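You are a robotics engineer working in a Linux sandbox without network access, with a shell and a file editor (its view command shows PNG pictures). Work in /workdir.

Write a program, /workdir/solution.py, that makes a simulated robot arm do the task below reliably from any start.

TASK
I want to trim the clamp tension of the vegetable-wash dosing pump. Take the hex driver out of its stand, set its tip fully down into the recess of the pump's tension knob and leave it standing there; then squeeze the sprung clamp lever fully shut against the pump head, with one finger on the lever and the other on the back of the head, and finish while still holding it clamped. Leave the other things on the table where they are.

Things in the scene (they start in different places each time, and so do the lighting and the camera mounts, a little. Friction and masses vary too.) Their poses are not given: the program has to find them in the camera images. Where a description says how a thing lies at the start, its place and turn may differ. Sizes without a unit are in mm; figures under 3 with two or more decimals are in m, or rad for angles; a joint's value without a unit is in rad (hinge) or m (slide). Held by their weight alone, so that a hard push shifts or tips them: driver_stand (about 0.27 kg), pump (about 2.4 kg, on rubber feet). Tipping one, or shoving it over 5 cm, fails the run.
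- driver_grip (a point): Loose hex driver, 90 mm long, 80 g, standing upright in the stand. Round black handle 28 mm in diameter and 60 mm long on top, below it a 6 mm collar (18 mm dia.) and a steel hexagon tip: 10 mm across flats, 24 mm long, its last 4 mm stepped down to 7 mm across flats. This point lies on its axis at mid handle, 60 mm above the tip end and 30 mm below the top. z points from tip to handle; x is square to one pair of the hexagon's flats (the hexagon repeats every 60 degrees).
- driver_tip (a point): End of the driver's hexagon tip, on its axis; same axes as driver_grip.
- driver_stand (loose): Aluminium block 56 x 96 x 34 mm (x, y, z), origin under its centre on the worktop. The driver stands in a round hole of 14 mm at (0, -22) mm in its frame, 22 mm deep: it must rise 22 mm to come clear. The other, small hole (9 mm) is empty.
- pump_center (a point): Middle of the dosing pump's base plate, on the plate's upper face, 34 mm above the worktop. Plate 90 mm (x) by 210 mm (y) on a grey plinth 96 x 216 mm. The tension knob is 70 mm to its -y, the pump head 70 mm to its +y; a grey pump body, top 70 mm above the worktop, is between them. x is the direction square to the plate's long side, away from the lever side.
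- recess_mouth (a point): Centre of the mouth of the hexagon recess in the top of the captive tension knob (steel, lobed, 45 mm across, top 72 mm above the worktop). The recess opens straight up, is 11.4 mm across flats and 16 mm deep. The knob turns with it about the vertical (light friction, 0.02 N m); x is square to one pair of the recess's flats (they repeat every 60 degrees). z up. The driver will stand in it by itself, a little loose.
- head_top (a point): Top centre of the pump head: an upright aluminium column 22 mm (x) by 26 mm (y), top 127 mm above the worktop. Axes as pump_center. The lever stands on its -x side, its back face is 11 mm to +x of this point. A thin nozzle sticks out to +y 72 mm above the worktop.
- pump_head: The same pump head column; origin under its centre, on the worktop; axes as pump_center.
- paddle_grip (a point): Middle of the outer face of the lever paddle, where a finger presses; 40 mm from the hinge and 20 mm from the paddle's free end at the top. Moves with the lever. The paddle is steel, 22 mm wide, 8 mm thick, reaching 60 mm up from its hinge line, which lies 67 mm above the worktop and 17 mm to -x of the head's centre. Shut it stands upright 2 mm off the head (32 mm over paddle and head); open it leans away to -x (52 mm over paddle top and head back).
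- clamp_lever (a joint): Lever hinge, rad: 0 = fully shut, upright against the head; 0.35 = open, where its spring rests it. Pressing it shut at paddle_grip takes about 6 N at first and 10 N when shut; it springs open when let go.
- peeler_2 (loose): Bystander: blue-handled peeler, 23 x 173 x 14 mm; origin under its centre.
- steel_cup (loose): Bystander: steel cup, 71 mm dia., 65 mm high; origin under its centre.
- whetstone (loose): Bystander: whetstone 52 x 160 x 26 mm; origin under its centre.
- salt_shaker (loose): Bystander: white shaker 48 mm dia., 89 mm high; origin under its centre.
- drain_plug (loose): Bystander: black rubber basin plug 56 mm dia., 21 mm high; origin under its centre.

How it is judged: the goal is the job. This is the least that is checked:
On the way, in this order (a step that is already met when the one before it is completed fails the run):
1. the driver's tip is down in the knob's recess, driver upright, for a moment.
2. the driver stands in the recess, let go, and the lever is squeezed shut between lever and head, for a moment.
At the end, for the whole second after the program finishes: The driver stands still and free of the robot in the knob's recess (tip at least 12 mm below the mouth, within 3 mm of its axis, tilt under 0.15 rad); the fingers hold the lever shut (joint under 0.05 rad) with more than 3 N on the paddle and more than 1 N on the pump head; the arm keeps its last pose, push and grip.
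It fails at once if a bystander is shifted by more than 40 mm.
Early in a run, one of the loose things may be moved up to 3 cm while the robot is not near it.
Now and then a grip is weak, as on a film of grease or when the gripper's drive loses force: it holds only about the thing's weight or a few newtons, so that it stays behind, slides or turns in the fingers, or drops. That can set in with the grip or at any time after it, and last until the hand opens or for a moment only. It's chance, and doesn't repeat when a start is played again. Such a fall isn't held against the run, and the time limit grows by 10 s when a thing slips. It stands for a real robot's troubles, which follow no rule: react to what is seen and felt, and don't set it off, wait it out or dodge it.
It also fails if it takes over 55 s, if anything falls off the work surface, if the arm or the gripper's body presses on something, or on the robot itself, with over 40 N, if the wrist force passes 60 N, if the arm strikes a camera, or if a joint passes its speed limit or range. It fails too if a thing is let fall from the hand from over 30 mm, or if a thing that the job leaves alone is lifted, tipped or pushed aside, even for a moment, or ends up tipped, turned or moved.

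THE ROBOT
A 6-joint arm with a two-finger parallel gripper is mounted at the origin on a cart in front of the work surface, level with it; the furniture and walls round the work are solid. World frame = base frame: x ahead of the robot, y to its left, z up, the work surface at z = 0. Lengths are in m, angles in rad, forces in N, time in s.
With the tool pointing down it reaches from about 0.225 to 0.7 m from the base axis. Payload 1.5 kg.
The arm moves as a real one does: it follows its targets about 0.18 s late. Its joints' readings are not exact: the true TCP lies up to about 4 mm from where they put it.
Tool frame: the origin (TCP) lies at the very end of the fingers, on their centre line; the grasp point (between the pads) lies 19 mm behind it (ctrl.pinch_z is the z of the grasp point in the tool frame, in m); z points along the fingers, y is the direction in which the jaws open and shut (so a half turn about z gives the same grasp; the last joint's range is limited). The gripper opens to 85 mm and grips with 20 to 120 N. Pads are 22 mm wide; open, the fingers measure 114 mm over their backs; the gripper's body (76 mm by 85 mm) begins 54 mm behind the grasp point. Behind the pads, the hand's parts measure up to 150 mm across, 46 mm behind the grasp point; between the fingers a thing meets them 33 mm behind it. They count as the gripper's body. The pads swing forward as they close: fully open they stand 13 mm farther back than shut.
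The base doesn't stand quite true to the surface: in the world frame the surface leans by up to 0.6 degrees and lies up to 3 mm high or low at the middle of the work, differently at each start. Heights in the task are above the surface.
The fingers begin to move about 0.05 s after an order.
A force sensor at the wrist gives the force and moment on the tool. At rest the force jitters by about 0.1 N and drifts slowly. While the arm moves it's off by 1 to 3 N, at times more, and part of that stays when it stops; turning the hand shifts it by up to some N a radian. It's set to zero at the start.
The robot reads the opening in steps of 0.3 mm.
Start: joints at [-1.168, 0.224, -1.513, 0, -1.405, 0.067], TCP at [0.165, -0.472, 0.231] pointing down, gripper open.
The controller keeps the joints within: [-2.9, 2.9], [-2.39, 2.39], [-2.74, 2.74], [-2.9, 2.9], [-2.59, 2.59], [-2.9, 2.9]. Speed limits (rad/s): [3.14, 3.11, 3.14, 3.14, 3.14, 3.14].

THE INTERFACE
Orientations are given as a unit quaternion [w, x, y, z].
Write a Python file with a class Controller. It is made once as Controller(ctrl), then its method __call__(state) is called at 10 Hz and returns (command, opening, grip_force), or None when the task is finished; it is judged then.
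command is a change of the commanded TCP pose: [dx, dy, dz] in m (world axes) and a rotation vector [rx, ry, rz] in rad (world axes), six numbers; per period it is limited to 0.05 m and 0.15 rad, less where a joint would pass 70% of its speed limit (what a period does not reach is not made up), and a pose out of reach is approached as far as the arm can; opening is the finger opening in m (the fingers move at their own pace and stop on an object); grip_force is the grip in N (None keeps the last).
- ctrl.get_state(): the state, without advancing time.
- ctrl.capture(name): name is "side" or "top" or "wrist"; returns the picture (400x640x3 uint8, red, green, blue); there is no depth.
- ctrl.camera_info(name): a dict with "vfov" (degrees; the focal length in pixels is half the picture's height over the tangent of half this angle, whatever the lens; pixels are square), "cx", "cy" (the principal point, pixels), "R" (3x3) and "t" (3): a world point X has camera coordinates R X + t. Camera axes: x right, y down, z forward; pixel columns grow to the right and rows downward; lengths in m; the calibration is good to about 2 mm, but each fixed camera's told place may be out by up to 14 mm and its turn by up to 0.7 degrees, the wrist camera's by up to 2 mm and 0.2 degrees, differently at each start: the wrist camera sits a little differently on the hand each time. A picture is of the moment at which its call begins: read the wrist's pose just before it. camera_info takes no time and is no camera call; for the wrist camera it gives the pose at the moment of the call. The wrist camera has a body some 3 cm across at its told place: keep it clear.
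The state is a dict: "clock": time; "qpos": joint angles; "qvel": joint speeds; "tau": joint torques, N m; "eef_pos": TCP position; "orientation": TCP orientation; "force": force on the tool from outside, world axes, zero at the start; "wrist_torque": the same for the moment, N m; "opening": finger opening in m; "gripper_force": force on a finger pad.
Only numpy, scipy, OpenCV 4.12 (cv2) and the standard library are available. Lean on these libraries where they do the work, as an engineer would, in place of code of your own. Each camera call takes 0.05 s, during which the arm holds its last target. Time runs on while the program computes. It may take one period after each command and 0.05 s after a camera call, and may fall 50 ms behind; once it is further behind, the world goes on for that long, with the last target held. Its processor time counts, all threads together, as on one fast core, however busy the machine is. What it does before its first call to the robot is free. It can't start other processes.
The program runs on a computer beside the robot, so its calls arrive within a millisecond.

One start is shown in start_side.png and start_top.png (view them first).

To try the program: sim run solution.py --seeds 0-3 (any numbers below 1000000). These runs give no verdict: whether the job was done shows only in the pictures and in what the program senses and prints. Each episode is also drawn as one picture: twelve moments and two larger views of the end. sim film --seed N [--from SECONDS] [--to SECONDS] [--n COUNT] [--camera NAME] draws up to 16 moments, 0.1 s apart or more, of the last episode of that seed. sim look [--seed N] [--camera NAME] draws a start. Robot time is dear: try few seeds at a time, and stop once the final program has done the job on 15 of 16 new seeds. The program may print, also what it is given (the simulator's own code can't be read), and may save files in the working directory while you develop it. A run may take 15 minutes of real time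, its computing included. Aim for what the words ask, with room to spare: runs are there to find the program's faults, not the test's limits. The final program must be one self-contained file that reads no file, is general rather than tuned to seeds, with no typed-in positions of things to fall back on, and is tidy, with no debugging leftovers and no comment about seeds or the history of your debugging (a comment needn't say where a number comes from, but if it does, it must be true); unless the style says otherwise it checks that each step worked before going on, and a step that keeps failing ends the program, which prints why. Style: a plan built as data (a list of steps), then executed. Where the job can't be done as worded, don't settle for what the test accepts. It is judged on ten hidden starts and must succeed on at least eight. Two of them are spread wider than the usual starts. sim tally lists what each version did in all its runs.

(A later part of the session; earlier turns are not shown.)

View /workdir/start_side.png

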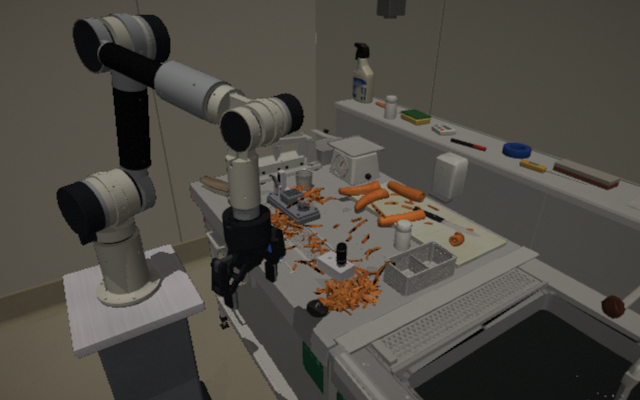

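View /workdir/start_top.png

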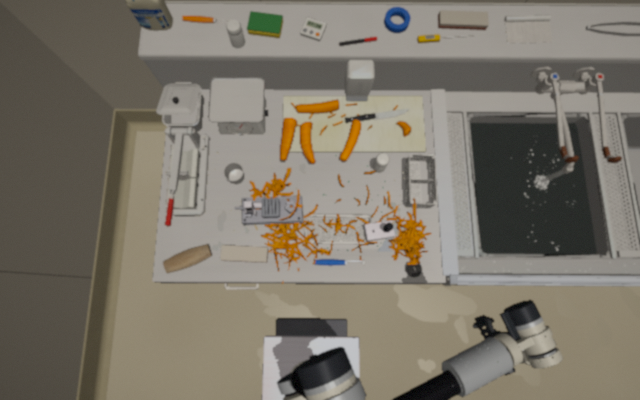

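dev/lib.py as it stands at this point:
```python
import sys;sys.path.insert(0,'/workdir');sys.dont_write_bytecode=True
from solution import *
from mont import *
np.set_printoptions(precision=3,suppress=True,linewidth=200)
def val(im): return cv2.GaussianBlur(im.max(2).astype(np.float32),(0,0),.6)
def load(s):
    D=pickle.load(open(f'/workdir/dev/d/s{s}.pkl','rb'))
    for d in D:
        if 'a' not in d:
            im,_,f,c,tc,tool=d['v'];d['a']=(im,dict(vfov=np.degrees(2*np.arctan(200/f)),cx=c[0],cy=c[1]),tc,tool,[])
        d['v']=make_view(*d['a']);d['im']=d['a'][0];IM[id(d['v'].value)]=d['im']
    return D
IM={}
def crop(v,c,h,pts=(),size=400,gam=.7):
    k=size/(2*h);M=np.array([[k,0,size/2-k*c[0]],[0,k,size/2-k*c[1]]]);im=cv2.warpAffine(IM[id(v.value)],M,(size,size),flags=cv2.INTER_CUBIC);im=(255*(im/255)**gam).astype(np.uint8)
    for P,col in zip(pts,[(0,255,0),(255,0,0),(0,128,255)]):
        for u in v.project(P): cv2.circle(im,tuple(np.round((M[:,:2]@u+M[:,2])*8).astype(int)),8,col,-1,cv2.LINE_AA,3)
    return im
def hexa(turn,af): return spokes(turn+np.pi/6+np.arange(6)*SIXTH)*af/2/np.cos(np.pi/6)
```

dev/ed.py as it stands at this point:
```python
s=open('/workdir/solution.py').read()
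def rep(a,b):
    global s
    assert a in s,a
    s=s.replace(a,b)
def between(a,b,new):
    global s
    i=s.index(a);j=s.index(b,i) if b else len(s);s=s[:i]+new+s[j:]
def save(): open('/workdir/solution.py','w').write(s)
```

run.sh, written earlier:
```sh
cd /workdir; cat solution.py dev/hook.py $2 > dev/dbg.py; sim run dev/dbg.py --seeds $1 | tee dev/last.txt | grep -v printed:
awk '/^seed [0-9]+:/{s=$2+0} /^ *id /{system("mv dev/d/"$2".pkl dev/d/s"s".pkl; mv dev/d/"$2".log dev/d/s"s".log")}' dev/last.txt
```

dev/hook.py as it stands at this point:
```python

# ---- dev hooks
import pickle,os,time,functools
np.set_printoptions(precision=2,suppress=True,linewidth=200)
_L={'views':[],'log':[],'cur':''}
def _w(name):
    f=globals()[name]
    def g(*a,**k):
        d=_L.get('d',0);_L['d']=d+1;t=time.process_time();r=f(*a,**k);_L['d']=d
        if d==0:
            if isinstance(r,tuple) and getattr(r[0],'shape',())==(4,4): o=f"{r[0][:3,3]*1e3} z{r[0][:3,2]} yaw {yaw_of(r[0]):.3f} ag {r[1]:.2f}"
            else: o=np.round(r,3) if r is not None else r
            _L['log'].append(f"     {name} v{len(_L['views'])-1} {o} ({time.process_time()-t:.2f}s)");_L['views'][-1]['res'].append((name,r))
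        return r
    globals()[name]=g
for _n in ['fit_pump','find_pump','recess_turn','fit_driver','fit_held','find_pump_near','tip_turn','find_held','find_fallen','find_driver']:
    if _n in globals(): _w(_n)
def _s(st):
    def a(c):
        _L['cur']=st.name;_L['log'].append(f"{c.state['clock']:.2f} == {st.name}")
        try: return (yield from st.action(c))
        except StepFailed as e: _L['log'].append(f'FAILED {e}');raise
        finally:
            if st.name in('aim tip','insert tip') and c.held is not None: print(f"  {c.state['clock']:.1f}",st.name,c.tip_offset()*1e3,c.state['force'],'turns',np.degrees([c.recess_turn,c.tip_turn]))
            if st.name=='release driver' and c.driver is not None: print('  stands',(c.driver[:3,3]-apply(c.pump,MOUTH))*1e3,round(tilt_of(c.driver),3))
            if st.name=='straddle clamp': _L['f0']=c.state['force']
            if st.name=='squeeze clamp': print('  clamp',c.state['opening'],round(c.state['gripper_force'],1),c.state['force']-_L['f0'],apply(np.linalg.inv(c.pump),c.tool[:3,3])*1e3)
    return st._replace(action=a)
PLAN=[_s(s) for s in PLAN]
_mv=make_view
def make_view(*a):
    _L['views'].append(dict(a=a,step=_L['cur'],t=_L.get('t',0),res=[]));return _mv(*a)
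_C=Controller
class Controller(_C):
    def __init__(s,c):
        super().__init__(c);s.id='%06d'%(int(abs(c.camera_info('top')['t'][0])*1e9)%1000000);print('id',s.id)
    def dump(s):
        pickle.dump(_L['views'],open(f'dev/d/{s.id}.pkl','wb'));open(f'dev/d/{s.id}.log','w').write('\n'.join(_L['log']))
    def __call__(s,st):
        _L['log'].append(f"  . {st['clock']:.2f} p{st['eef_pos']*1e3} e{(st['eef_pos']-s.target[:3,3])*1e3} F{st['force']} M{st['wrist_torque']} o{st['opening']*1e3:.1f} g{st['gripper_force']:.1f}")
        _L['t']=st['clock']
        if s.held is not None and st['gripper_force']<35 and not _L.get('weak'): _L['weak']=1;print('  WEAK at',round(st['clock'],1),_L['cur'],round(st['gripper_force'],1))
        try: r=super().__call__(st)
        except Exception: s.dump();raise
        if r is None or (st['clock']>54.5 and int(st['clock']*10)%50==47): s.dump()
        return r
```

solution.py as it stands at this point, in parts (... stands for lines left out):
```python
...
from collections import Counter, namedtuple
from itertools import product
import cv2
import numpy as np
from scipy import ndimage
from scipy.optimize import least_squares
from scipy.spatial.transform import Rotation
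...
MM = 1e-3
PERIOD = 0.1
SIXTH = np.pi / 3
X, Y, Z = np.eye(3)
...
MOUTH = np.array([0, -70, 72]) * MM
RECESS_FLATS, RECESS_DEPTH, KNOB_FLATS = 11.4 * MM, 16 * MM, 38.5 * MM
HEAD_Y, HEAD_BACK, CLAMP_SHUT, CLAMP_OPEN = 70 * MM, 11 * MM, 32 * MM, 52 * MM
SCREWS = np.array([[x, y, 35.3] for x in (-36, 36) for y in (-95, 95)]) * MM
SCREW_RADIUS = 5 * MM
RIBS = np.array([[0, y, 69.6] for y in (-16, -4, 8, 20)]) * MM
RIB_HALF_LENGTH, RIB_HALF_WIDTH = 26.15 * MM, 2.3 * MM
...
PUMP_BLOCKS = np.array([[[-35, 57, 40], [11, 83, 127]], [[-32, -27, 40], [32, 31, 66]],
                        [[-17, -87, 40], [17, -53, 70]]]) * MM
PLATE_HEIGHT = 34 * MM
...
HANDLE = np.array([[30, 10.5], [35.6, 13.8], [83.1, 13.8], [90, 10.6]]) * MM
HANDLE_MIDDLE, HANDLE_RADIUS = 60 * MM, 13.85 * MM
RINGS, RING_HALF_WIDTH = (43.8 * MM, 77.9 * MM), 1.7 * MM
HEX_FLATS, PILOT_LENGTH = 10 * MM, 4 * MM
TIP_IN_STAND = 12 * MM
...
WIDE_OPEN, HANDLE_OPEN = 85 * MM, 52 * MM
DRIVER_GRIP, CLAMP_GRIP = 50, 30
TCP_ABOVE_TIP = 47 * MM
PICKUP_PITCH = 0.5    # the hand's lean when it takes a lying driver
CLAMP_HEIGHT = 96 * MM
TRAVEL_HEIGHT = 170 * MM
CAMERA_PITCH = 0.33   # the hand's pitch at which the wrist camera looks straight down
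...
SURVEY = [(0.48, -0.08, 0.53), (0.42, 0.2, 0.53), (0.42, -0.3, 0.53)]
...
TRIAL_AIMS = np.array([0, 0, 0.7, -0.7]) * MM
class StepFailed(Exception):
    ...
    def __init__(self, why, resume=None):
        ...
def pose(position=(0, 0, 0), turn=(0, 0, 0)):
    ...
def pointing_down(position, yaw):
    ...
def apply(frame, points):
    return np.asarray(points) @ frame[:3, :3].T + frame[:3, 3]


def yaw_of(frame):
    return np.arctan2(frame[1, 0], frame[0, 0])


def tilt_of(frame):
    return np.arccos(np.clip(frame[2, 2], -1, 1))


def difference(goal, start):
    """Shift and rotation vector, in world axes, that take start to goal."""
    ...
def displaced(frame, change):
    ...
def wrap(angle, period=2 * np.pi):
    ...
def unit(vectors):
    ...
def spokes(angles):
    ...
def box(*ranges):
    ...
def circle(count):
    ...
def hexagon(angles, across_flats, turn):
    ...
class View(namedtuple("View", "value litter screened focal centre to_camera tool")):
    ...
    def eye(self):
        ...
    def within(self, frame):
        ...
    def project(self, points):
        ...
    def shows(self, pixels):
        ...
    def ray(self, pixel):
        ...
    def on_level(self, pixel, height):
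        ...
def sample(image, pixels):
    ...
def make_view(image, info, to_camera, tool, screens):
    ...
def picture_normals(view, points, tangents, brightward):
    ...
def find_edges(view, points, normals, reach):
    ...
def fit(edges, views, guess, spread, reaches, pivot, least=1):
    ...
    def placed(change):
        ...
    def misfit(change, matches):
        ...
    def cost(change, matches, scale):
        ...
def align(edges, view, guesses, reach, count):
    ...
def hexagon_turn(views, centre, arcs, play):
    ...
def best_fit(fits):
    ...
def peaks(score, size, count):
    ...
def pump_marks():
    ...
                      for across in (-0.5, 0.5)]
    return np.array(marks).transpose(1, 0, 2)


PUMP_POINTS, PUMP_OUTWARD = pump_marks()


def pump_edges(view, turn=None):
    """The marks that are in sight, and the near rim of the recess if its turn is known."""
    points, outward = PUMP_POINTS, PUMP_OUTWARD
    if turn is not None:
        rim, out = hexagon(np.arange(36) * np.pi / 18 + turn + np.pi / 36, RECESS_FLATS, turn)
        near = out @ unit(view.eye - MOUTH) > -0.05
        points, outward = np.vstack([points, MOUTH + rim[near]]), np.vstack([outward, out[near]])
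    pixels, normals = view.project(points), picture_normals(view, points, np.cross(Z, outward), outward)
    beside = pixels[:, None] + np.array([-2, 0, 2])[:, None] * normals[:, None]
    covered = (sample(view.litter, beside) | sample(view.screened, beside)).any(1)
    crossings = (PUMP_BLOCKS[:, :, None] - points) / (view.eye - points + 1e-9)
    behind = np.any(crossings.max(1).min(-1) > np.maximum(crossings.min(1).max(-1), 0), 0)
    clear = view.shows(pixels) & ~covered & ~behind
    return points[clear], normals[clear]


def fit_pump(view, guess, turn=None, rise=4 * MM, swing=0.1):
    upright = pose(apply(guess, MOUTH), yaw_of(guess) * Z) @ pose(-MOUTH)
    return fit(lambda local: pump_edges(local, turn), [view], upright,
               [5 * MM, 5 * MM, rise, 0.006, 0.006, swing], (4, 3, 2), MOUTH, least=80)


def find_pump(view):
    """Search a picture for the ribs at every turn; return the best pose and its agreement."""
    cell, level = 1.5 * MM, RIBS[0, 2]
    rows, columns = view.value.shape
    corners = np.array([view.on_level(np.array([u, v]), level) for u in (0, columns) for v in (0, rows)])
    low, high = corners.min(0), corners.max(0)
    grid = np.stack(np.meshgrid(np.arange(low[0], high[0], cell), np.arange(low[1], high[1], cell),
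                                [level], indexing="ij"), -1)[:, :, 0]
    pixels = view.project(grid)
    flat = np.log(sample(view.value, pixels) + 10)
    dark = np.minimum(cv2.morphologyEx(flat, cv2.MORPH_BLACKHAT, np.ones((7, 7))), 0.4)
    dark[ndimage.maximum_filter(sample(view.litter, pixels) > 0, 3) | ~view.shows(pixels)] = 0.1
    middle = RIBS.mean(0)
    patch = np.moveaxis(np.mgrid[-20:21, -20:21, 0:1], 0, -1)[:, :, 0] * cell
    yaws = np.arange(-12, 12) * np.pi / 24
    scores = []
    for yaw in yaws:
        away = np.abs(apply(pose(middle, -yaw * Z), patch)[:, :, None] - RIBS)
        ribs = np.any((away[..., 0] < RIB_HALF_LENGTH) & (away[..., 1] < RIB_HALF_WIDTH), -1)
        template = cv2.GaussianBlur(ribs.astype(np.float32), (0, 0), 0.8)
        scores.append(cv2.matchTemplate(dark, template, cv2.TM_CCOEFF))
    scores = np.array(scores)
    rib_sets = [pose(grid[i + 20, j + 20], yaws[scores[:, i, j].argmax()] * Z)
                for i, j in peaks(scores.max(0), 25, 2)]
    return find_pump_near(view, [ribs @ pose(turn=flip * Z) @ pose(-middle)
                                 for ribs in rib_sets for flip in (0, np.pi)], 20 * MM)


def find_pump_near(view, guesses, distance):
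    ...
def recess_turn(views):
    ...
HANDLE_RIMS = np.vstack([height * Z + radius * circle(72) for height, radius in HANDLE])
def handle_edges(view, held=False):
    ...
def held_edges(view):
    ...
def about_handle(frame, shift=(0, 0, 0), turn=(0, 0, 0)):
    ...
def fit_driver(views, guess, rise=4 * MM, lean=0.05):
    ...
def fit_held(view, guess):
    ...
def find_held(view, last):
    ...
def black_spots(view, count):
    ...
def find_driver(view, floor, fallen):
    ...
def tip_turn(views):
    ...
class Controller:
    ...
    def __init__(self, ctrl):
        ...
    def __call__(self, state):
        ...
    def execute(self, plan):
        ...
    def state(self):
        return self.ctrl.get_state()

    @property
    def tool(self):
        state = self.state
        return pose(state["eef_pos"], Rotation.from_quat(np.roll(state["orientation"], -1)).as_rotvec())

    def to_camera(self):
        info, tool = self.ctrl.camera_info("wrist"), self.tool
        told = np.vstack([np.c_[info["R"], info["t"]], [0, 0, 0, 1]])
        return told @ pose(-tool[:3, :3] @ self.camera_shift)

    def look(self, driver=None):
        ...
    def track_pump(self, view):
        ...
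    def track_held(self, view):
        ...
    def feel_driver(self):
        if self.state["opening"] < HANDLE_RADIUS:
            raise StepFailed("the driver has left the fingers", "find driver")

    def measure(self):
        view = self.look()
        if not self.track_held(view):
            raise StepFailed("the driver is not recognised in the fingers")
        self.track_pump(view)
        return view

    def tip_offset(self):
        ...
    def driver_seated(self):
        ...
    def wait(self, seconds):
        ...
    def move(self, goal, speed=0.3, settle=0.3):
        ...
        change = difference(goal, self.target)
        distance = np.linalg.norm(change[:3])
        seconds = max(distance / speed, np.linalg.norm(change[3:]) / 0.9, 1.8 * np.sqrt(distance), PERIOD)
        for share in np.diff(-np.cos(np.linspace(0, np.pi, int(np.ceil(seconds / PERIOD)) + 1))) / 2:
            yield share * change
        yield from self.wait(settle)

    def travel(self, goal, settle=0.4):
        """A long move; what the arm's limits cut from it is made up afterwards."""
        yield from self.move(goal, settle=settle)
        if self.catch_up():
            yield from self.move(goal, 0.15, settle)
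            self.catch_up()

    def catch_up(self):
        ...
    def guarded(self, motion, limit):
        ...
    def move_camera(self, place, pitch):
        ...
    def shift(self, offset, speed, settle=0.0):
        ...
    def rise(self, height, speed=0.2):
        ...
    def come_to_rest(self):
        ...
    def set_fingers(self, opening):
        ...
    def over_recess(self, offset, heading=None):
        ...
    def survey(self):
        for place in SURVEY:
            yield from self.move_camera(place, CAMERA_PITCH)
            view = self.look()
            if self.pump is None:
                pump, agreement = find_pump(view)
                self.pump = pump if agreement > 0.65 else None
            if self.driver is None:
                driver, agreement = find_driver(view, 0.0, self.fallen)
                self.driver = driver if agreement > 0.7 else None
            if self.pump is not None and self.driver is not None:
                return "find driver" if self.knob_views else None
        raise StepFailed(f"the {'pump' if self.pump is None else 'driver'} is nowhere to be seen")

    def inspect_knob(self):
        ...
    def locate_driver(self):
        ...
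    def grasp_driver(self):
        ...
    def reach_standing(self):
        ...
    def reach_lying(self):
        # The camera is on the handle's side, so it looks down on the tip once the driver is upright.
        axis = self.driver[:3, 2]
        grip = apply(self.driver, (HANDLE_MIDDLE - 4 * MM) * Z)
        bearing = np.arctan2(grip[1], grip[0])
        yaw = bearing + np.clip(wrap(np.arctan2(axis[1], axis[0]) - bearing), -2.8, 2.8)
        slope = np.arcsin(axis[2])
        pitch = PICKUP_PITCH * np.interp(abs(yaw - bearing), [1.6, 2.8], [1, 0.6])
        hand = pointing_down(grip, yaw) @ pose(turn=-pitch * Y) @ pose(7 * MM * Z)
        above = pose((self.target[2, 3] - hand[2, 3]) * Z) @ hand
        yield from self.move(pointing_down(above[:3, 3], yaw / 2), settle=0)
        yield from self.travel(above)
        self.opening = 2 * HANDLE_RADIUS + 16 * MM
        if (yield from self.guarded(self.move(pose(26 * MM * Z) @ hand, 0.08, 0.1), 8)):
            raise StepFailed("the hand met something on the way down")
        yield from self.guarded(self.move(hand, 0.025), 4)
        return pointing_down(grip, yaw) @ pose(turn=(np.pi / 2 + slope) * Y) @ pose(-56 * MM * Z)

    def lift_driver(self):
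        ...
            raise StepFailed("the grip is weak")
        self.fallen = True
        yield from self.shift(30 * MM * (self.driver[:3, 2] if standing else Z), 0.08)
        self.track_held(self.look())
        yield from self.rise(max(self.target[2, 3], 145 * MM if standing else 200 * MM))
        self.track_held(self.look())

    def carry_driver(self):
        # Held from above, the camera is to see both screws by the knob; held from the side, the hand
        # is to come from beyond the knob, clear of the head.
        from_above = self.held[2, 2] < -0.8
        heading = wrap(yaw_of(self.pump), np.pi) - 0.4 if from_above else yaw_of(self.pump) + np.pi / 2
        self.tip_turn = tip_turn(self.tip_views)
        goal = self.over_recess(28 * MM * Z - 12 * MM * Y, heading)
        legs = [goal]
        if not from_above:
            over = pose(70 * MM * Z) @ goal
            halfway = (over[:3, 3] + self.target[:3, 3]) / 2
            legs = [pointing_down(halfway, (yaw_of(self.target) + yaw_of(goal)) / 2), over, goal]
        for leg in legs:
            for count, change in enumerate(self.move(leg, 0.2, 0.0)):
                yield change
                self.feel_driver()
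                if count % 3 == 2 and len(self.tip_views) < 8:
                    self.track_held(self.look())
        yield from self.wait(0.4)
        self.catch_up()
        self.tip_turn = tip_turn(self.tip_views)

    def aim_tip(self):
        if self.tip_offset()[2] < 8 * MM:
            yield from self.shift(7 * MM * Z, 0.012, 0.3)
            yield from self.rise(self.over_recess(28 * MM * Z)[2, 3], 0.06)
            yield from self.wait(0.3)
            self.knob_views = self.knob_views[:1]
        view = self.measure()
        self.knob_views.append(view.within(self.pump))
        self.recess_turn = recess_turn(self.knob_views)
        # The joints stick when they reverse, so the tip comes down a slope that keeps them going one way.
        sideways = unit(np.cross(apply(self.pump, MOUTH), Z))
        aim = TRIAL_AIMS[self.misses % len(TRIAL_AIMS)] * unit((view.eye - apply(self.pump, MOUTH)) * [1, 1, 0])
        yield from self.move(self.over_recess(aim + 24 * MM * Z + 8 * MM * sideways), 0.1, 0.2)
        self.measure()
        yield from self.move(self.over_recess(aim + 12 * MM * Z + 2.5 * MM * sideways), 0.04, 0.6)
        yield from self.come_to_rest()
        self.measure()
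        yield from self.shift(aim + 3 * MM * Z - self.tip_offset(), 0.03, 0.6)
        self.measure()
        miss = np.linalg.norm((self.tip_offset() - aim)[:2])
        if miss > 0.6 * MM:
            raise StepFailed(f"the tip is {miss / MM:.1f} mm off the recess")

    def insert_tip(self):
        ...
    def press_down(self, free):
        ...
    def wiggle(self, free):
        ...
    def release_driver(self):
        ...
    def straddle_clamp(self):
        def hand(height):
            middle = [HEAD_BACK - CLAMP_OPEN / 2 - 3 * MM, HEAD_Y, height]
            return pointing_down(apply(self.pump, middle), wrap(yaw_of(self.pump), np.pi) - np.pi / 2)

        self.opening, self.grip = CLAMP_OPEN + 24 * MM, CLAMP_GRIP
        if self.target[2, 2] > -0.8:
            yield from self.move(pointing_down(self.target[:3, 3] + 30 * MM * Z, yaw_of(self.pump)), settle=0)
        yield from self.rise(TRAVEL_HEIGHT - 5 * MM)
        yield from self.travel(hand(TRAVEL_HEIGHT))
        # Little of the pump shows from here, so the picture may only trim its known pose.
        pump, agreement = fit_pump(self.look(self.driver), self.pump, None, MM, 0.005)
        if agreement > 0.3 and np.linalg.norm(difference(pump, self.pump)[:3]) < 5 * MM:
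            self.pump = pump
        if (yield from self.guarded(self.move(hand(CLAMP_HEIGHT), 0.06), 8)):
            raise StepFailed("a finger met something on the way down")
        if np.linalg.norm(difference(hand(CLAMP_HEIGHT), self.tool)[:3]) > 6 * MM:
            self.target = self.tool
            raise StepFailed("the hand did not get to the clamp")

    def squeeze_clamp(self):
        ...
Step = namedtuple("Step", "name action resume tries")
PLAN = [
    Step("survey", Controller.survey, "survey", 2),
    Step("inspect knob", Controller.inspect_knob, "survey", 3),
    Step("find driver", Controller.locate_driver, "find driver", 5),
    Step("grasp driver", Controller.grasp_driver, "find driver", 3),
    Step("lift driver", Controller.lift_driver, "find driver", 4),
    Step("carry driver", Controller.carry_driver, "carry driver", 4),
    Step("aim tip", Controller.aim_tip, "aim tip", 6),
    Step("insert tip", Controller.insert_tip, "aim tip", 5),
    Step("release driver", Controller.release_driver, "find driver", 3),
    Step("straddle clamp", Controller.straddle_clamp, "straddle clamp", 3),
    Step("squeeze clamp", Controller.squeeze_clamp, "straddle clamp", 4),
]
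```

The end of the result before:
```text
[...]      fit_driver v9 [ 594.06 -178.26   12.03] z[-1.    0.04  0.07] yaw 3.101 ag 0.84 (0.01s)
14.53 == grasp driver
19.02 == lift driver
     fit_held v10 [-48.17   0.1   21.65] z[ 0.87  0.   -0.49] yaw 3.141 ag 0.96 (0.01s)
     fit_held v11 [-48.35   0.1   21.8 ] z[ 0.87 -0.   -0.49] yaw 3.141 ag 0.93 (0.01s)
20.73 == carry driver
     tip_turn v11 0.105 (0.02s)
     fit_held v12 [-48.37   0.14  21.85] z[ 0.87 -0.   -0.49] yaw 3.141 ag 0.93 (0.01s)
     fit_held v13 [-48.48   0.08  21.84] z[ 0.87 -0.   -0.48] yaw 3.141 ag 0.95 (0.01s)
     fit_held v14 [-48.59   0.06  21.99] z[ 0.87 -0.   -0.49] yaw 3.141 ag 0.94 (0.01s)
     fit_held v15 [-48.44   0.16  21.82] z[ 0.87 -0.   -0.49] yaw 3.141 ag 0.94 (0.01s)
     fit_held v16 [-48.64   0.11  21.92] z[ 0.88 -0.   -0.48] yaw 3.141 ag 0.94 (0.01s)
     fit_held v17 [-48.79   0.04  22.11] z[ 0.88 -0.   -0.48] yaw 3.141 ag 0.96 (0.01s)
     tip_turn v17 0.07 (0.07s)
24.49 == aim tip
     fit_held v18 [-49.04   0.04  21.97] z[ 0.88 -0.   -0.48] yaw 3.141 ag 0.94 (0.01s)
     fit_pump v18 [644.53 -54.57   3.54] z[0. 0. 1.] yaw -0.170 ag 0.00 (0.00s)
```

```bash
cd /workdir/dev; sed -i 's/o=np.round(r,3) if r is not None else r/o=r/' hook.py; rm -f ../m1.png; python3 -c "
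from lib import *
o=[]
for s in (11,12,13):
    D=load(s);d=D[-1];im=d['im'].copy();im[d['v'].screened>0,1]=160;print(d['v'].tool,d['v'].eye)
    o+=[[d for d in D if d['step']=='find driver'][-1]['im'],im]
mont(o,'../m1.png')"
```

View /workdir/m1.png

```text
[[-0.214 -0.839 -0.501  0.598]
 [-0.324  0.545 -0.774 -0.121]
 [ 0.922 -0.003 -0.388  0.156]
 [ 0.     0.     0.     1.   ]] [ 0.655 -0.041  0.29 ]
[[-0.079 -0.982 -0.174  0.475]
 [-0.409  0.191 -0.892  0.081]
 [ 0.909  0.    -0.416  0.155]
 [ 0.     0.     0.     1.   ]] [0.497 0.173 0.292]
[[ 0.016 -0.999  0.035  0.633]
 [-0.485 -0.039 -0.873 -0.14 ]
 [ 0.874 -0.003 -0.486  0.158]
 [ 0.     0.     0.     1.   ]] [ 0.635 -0.057  0.302]
```

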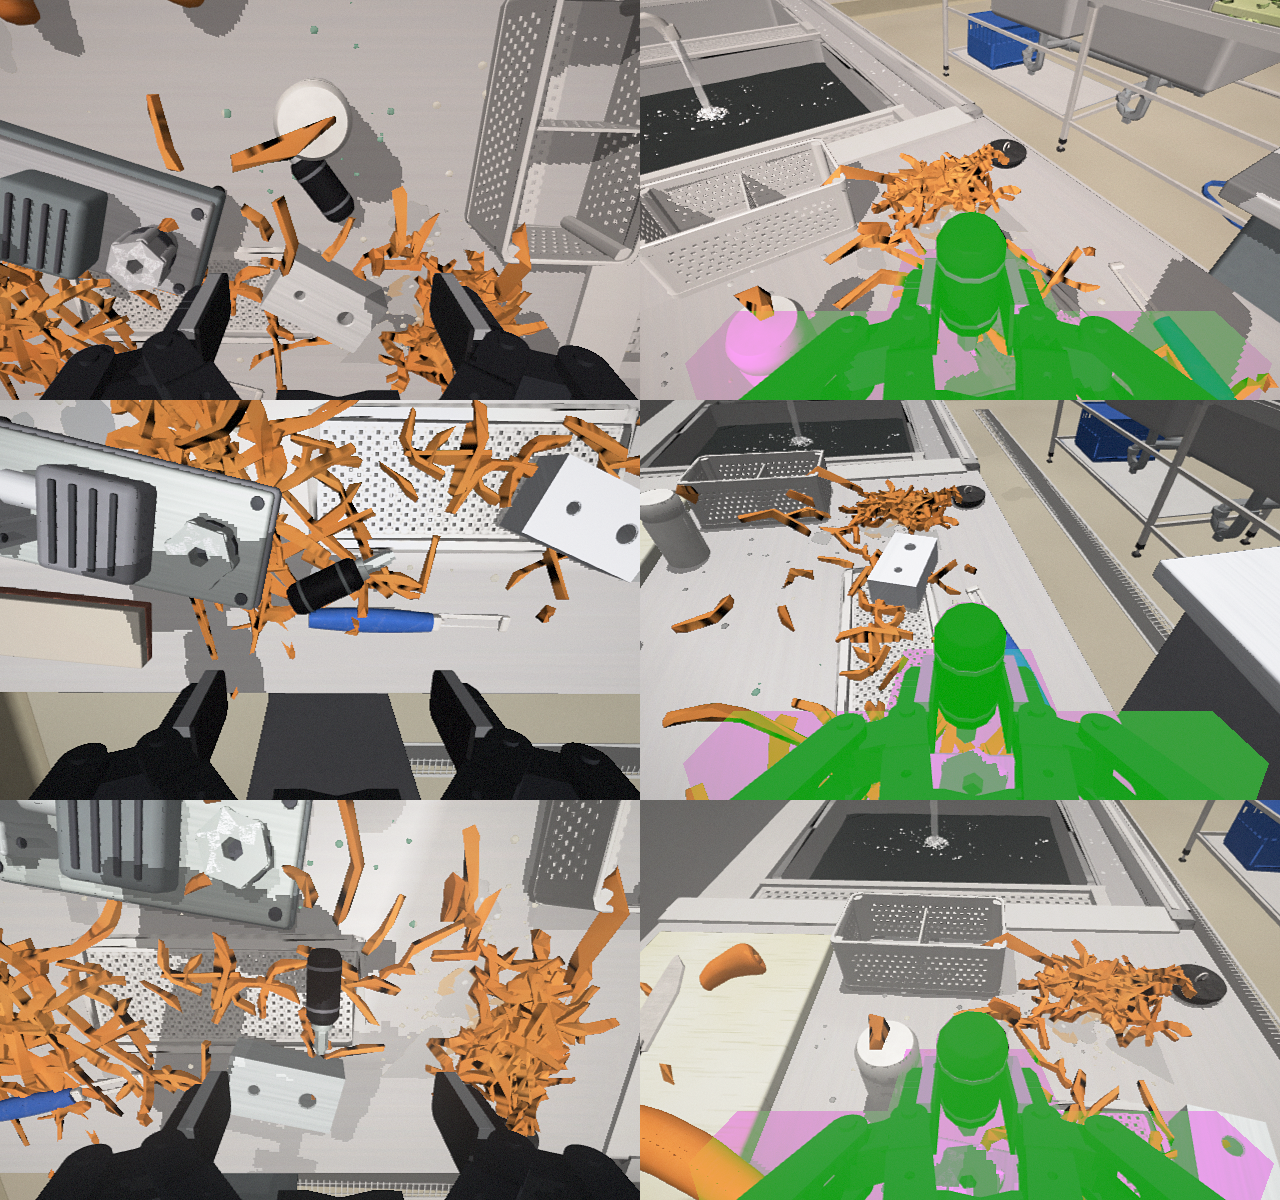

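```bash
cd /workdir/dev; python3 - <<'E'
from ed import *
between("def pump_edges","    pixels, normals = view.project(points), picture_normals(view, points, np.cross(Z, outward)",'''def near_rim(view, turn):
    """Points of the recess's rim on the camera's side, over which its dark floor shows."""
    rim, outward = hexagon(np.arange(36) * np.pi / 18 + turn + np.pi / 36, RECESS_FLATS, turn)
    near = outward @ unit(view.eye - MOUTH) > -0.05
    return MOUTH + rim[near], outward[near]


def pump_edges(view, turn=None):
    """The marks that are in sight, and the near rim of the recess if its turn is known."""
    points, outward = PUMP_POINTS, PUMP_OUTWARD
    if turn is not None:
        points, outward = (np.vstack(part) for part in zip((points, outward), near_rim(view, turn)))
''')
rep("def find_pump(view):",'''def fit_recess(view, guess, turn):
    """Trim the pump's place by the rim of the recess alone."""
    def edges(local):
        points, outward = near_rim(local, turn)
        return points, picture_normals(local, points, np.cross(Z, outward), outward)

    return fit(edges, [view], guess, [2 * MM, 2 * MM, 0, 0, 0, 0], (5, 3, 2), MOUTH)


def find_pump(view):''')
rep('''        self.track_pump(view)
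        return view
''','''        if self.held_from_above:
            self.track_pump(view)
        else:
            # The hand hides the pump, but for the recess between the fingers.
            pump, agreement = fit_recess(view, self.pump, self.recess_turn)
            self.pump = pump if agreement > 0.6 else self.pump
        return view
''')
rep('''    def to_camera(self):''','''    @property
    def held_from_above(self):
        return self.held[0, 2] < 0.6

    def to_camera(self):''')
rep('''def tilt_of(''','''def hand_yaw(frame):
    """The yaw of a tool pose, counted the way round that the last joint can turn."""
    bearing = np.arctan2(frame[1, 3], frame[0, 3])
    return bearing + wrap(np.arctan2(frame[0, 1], -frame[1, 1]) - bearing)


def tilt_of(''')
between("    def travel(","        if self.catch_up():",'''    def swing_to(self, goal, speed, settle):
        """Go to a pose; a wide turn is made with the hand pointing down, the way the wrist can go."""
        yaws = hand_yaw(self.target), hand_yaw(goal)
        if np.ptp(yaws) > 2.2:
            yield from self.move(pointing_down((self.target + goal)[:3, 3] / 2, np.mean(yaws)), speed, 0.0)
        yield from self.move(goal, speed, settle)

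    def travel(self, goal, settle=0.4):
        """A long move; what the arm's limits cut from it is made up afterwards."""
        yield from self.swing_to(goal, 0.3, settle)
''')
rep("        yield from self.move(pointing_down(above[:3, 3], yaw / 2), settle=0)\n","")
between("        if self.target[2, 2] > -0.8:","        yield from self.rise(TRAVEL_HEIGHT - 5","")
between("    def carry_driver","    def aim_tip",'''    def carry_driver(self):
        self.tip_turn = tip_turn(self.tip_views)
        if self.held_from_above:
            # At this heading the camera sees both screws beside the knob.
            heading = wrap(yaw_of(self.pump), np.pi) - 0.4
        else:
            # The hand comes from beyond the knob, clear of the head, and looks at the pump on the way.
            heading = yaw_of(self.pump) - np.pi / 2
            yield from self.carry_to(self.over_recess(60 * MM * Z - 0.14 * self.pump[:3, 1], heading))
            self.track_pump(self.look())
        yield from self.carry_to(self.over_recess(28 * MM * Z - 12 * MM * Y, heading))

    def carry_to(self, goal):
        for count, change in enumerate(self.swing_to(goal, 0.2, 0.4)):
            yield change
            self.feel_driver()
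            if count % 3 == 2 and len(self.tip_views) < 8:
                self.track_held(self.look())
        self.catch_up()
        self.tip_turn = tip_turn(self.tip_views)

''')
save()
E
sed -i "s/'find_pump_near',/'find_pump_near','fit_recess',/" hook.py; bash run.sh 11-15 dev/drop.py
```

```text
seed 11: ran (65.05 s, 1.8 s of it while the program computed)
  peaks (forces smoothed over 0.04 s; joint_speed as a share of its limit): {'wrist_N': 12.36, 'joint_speed': 0.65}
    id 553329
      WEAK at 9.5 lift driver 19.8
    10.9 s: 'carry driver' failed: the driver has left the fingers
      32.2 aim tip [-1.62 -3.55  3.07] [-0.08 -0.89 -1.  ] turns [28.  2.]
    32.2 s: 'aim tip' failed: the tip is 3.9 mm off the recess
      36.4 aim tip [0.16 0.15 2.96] [-0.13 -0.79 -1.16] turns [28.  2.]
      40.3 insert tip [  0.53   1.92 -18.33] [4.98 3.26 0.5 ] turns [28.  2.]
      stands [ -0.98  -2.73 -21.04] 0.057
    41.8 s: 'release driver' failed: the driver does not stand in the recess
      53.5 aim tip [-0.02  0.44  2.83] [-0.21 -0.1  -0.47] turns [28.  8.]
      56.5 insert tip [  0.44   0.62 -16.26] [-1.66 -0.13  7.13] turns [28.  8.]
      stands [  0.59   0.51 -15.4 ] 0.009
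      clamp 0.03124 31.2 [-1.34  0.44 11.36] [-5.39 71.86 98.87]
    63.8 s: the driver stands in the knob and the lever is held shut.
seed 12: ran (44.11 s, 0.91 s of it while the program computed)
  peaks (forces smoothed over 0.04 s; joint_speed as a share of its limit): {'wrist_N': 12.94, 'joint_speed': 0.66}
    id 525661
      WEAK at 11.1 carry driver 0.0
    11.7 s: 'carry driver' failed: the driver has left the fingers
      29.8 aim tip [-0.13  0.    2.95] [ 0.83  0.62 -0.74] turns [-6. -6.]
      32.4 insert tip [ -0.25  -0.2  -14.13] [ 3.76 -2.23 11.  ] turns [-6. -6.]
      stands [ -0.09  -0.79 -13.48] 0.013
      clamp 0.03124 33.2 [-3.3  2.2 11. ] [-6.4  70.67 98.05]
    42.8 s: the driver stands in the knob and the lever is held shut.
seed 13: ran (42.33 s, 1.03 s of it while the program computed)
  peaks (forces smoothed over 0.04 s; joint_speed as a share of its limit): {'wrist_N': 12.79, 'joint_speed': 0.52}
    id 144909
      WEAK at 10.1 carry driver 0.0
    11.0 s: 'carry driver' failed: the driver has left the fingers
      27.5 aim tip [ 0.18 -0.14  3.88] [ 2.9  -2.11 -2.64] turns [-14.   2.]
      30.7 insert tip [  0.02   0.29 -17.26] [ 2.58 -2.71  6.13] turns [-14.   2.]
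      stands [ -0.11  -0.01 -15.96] 0.009
      clamp 0.03124 32.7 [-0.98  0.17 10.86] [-6.02 71.88 97.72]
    41.0 s: the driver stands in the knob and the lever is held shut.
seed 14: stopped at 55.00 s: out of time (55.0 s, 1.24 s of it while the program computed)
  peaks (forces smoothed over 0.04 s; joint_speed as a share of its limit): {'wrist_N': 30.11, 'joint_speed': 0.52}
    id 131388
      WEAK at 10.7 carry driver 0.0
    11.6 s: 'carry driver' failed: the driver has left the fingers
      33.2 aim tip [0.33 0.45 3.41] [ 0.27  0.63 -0.3 ] turns [26.  0.]
      35.9 insert tip [  0.22  -0.99 -12.49] [ 0.45 -4.54 10.02] turns [26.  0.]
    35.9 s: 'insert tip' failed: the tip stopped 12.5 mm below the mouth
      40.5 aim tip [-0.08  0.01  3.07] [ 0.15  0.79 -0.19] turns [26.  0.]
      43.3 insert tip [ -0.2   -0.99 -12.42] [ 1.08 -4.09 11.38] turns [26.  0.]
    43.3 s: 'insert tip' failed: the tip stopped 12.4 mm below the mouth
      47.8 aim tip [-0.04 -0.8   2.88] [ 0.43  0.5  -0.19] turns [26.  0.]
      52.1 insert tip [  1.18  -1.47 -12.48] [-4.6  -3.   13.35] turns [26.  0.]
    52.1 s: 'insert tip' failed: the tip stopped 12.5 mm below the mouth
    Exception ignored in: <generator object Controller.execute at 0x7f74b9ceb9a0>
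    Traceback (most recent call last):
      File "/workdir/dev/dbg.py", line 525, in execute
        skip_to = yield from step.action(self)
      File "/workdir/dev/dbg.py", line 973, in a
        if st.name in('aim tip','insert tip') and c.held is not None: print(f"  {c.state['clock']:.1f}",st.name,c.tip_offset()*1e3,c.state['force'],'turns',np.degrees([c.recess_turn,c.tip_turn]))
      File "/workdir/dev/dbg.py", line 540, in state
        return self.ctrl.get_state()
    ValueError: I/O operation on closed file.
seed 15: stopped at 75.00 s: out of time (75.0 s, 1.27 s of it while the program computed)
  peaks (forces smoothed over 0.04 s; joint_speed as a share of its limit): {'wrist_N': 18.45, 'joint_speed': 0.67}
    id 873514
      WEAK at 10.2 carry driver 0.0
    10.8 s: 'carry driver' failed: the driver has left the fingers
    22.8 s: 'lift driver' failed: the grip is weak
      48.0 aim tip [-0.05  0.06  2.96] [-1.06 -0.69 -1.26] turns [10. -4.]
      52.5 insert tip [ 4.29 -1.99 -4.7 ] [ 0.39 -0.33  7.51] turns [10. -4.]
    52.5 s: 'insert tip' failed: the tip stopped 6.2 mm below the mouth
      56.8 aim tip [0.01 0.06 3.06] [-0.94 -0.48 -1.22] turns [ 6. -4.]
      60.6 insert tip [ 4.32 -0.22 -4.7 ] [ 0.64 -0.03  7.53] turns [ 6. -4.]
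    60.6 s: 'insert tip' failed: the tip stopped 5.0 mm below the mouth
      64.9 aim tip [-0.53 -0.42  2.94] [-0.93 -0.5  -1.37] turns [ 8. -4.]
      68.6 insert tip [ 3.96 -1.5  -4.7 ] [ 0.6  -0.21  8.15] turns [ 8. -4.]
    68.6 s: 'insert tip' failed: the tip stopped 4.8 mm below the mouth
      73.0 aim tip [0.38 0.64 2.88] [-1.17 -0.58 -1.35] turns [ 8. -4.]
    Exception ignored in: <generator object Controller.execute at 0x7f44992ef9a0>
    Traceback (most recent call last):
      File "/workdir/dev/dbg.py", line 525, in execute
        skip_to = yield from step.action(self)
      File "/workdir/dev/dbg.py", line 973, in a
        if st.name in('aim tip','insert tip') and c.held is not None: print(f"  {c.state['clock']:.1f}",st.name,c.tip_offset()*1e3,c.state['force'],'turns',np.degrees([c.recess_turn,c.tip_turn]))
      File "/workdir/dev/dbg.py", line 540, in state
        return self.ctrl.get_state()
    ValueError: I/O operation on closed file.
seed 11 drawn, picture: /workdir/pics/film_36_11.png
seed 12 drawn, picture: /workdir/pics/film_36_12.png
seed 13 drawn, picture: /workdir/pics/film_36_13.png
seed 14 drawn, picture: /workdir/pics/film_36_14.png
seed 15 drawn, picture: /workdir/pics/film_36_15.png
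5 run
```

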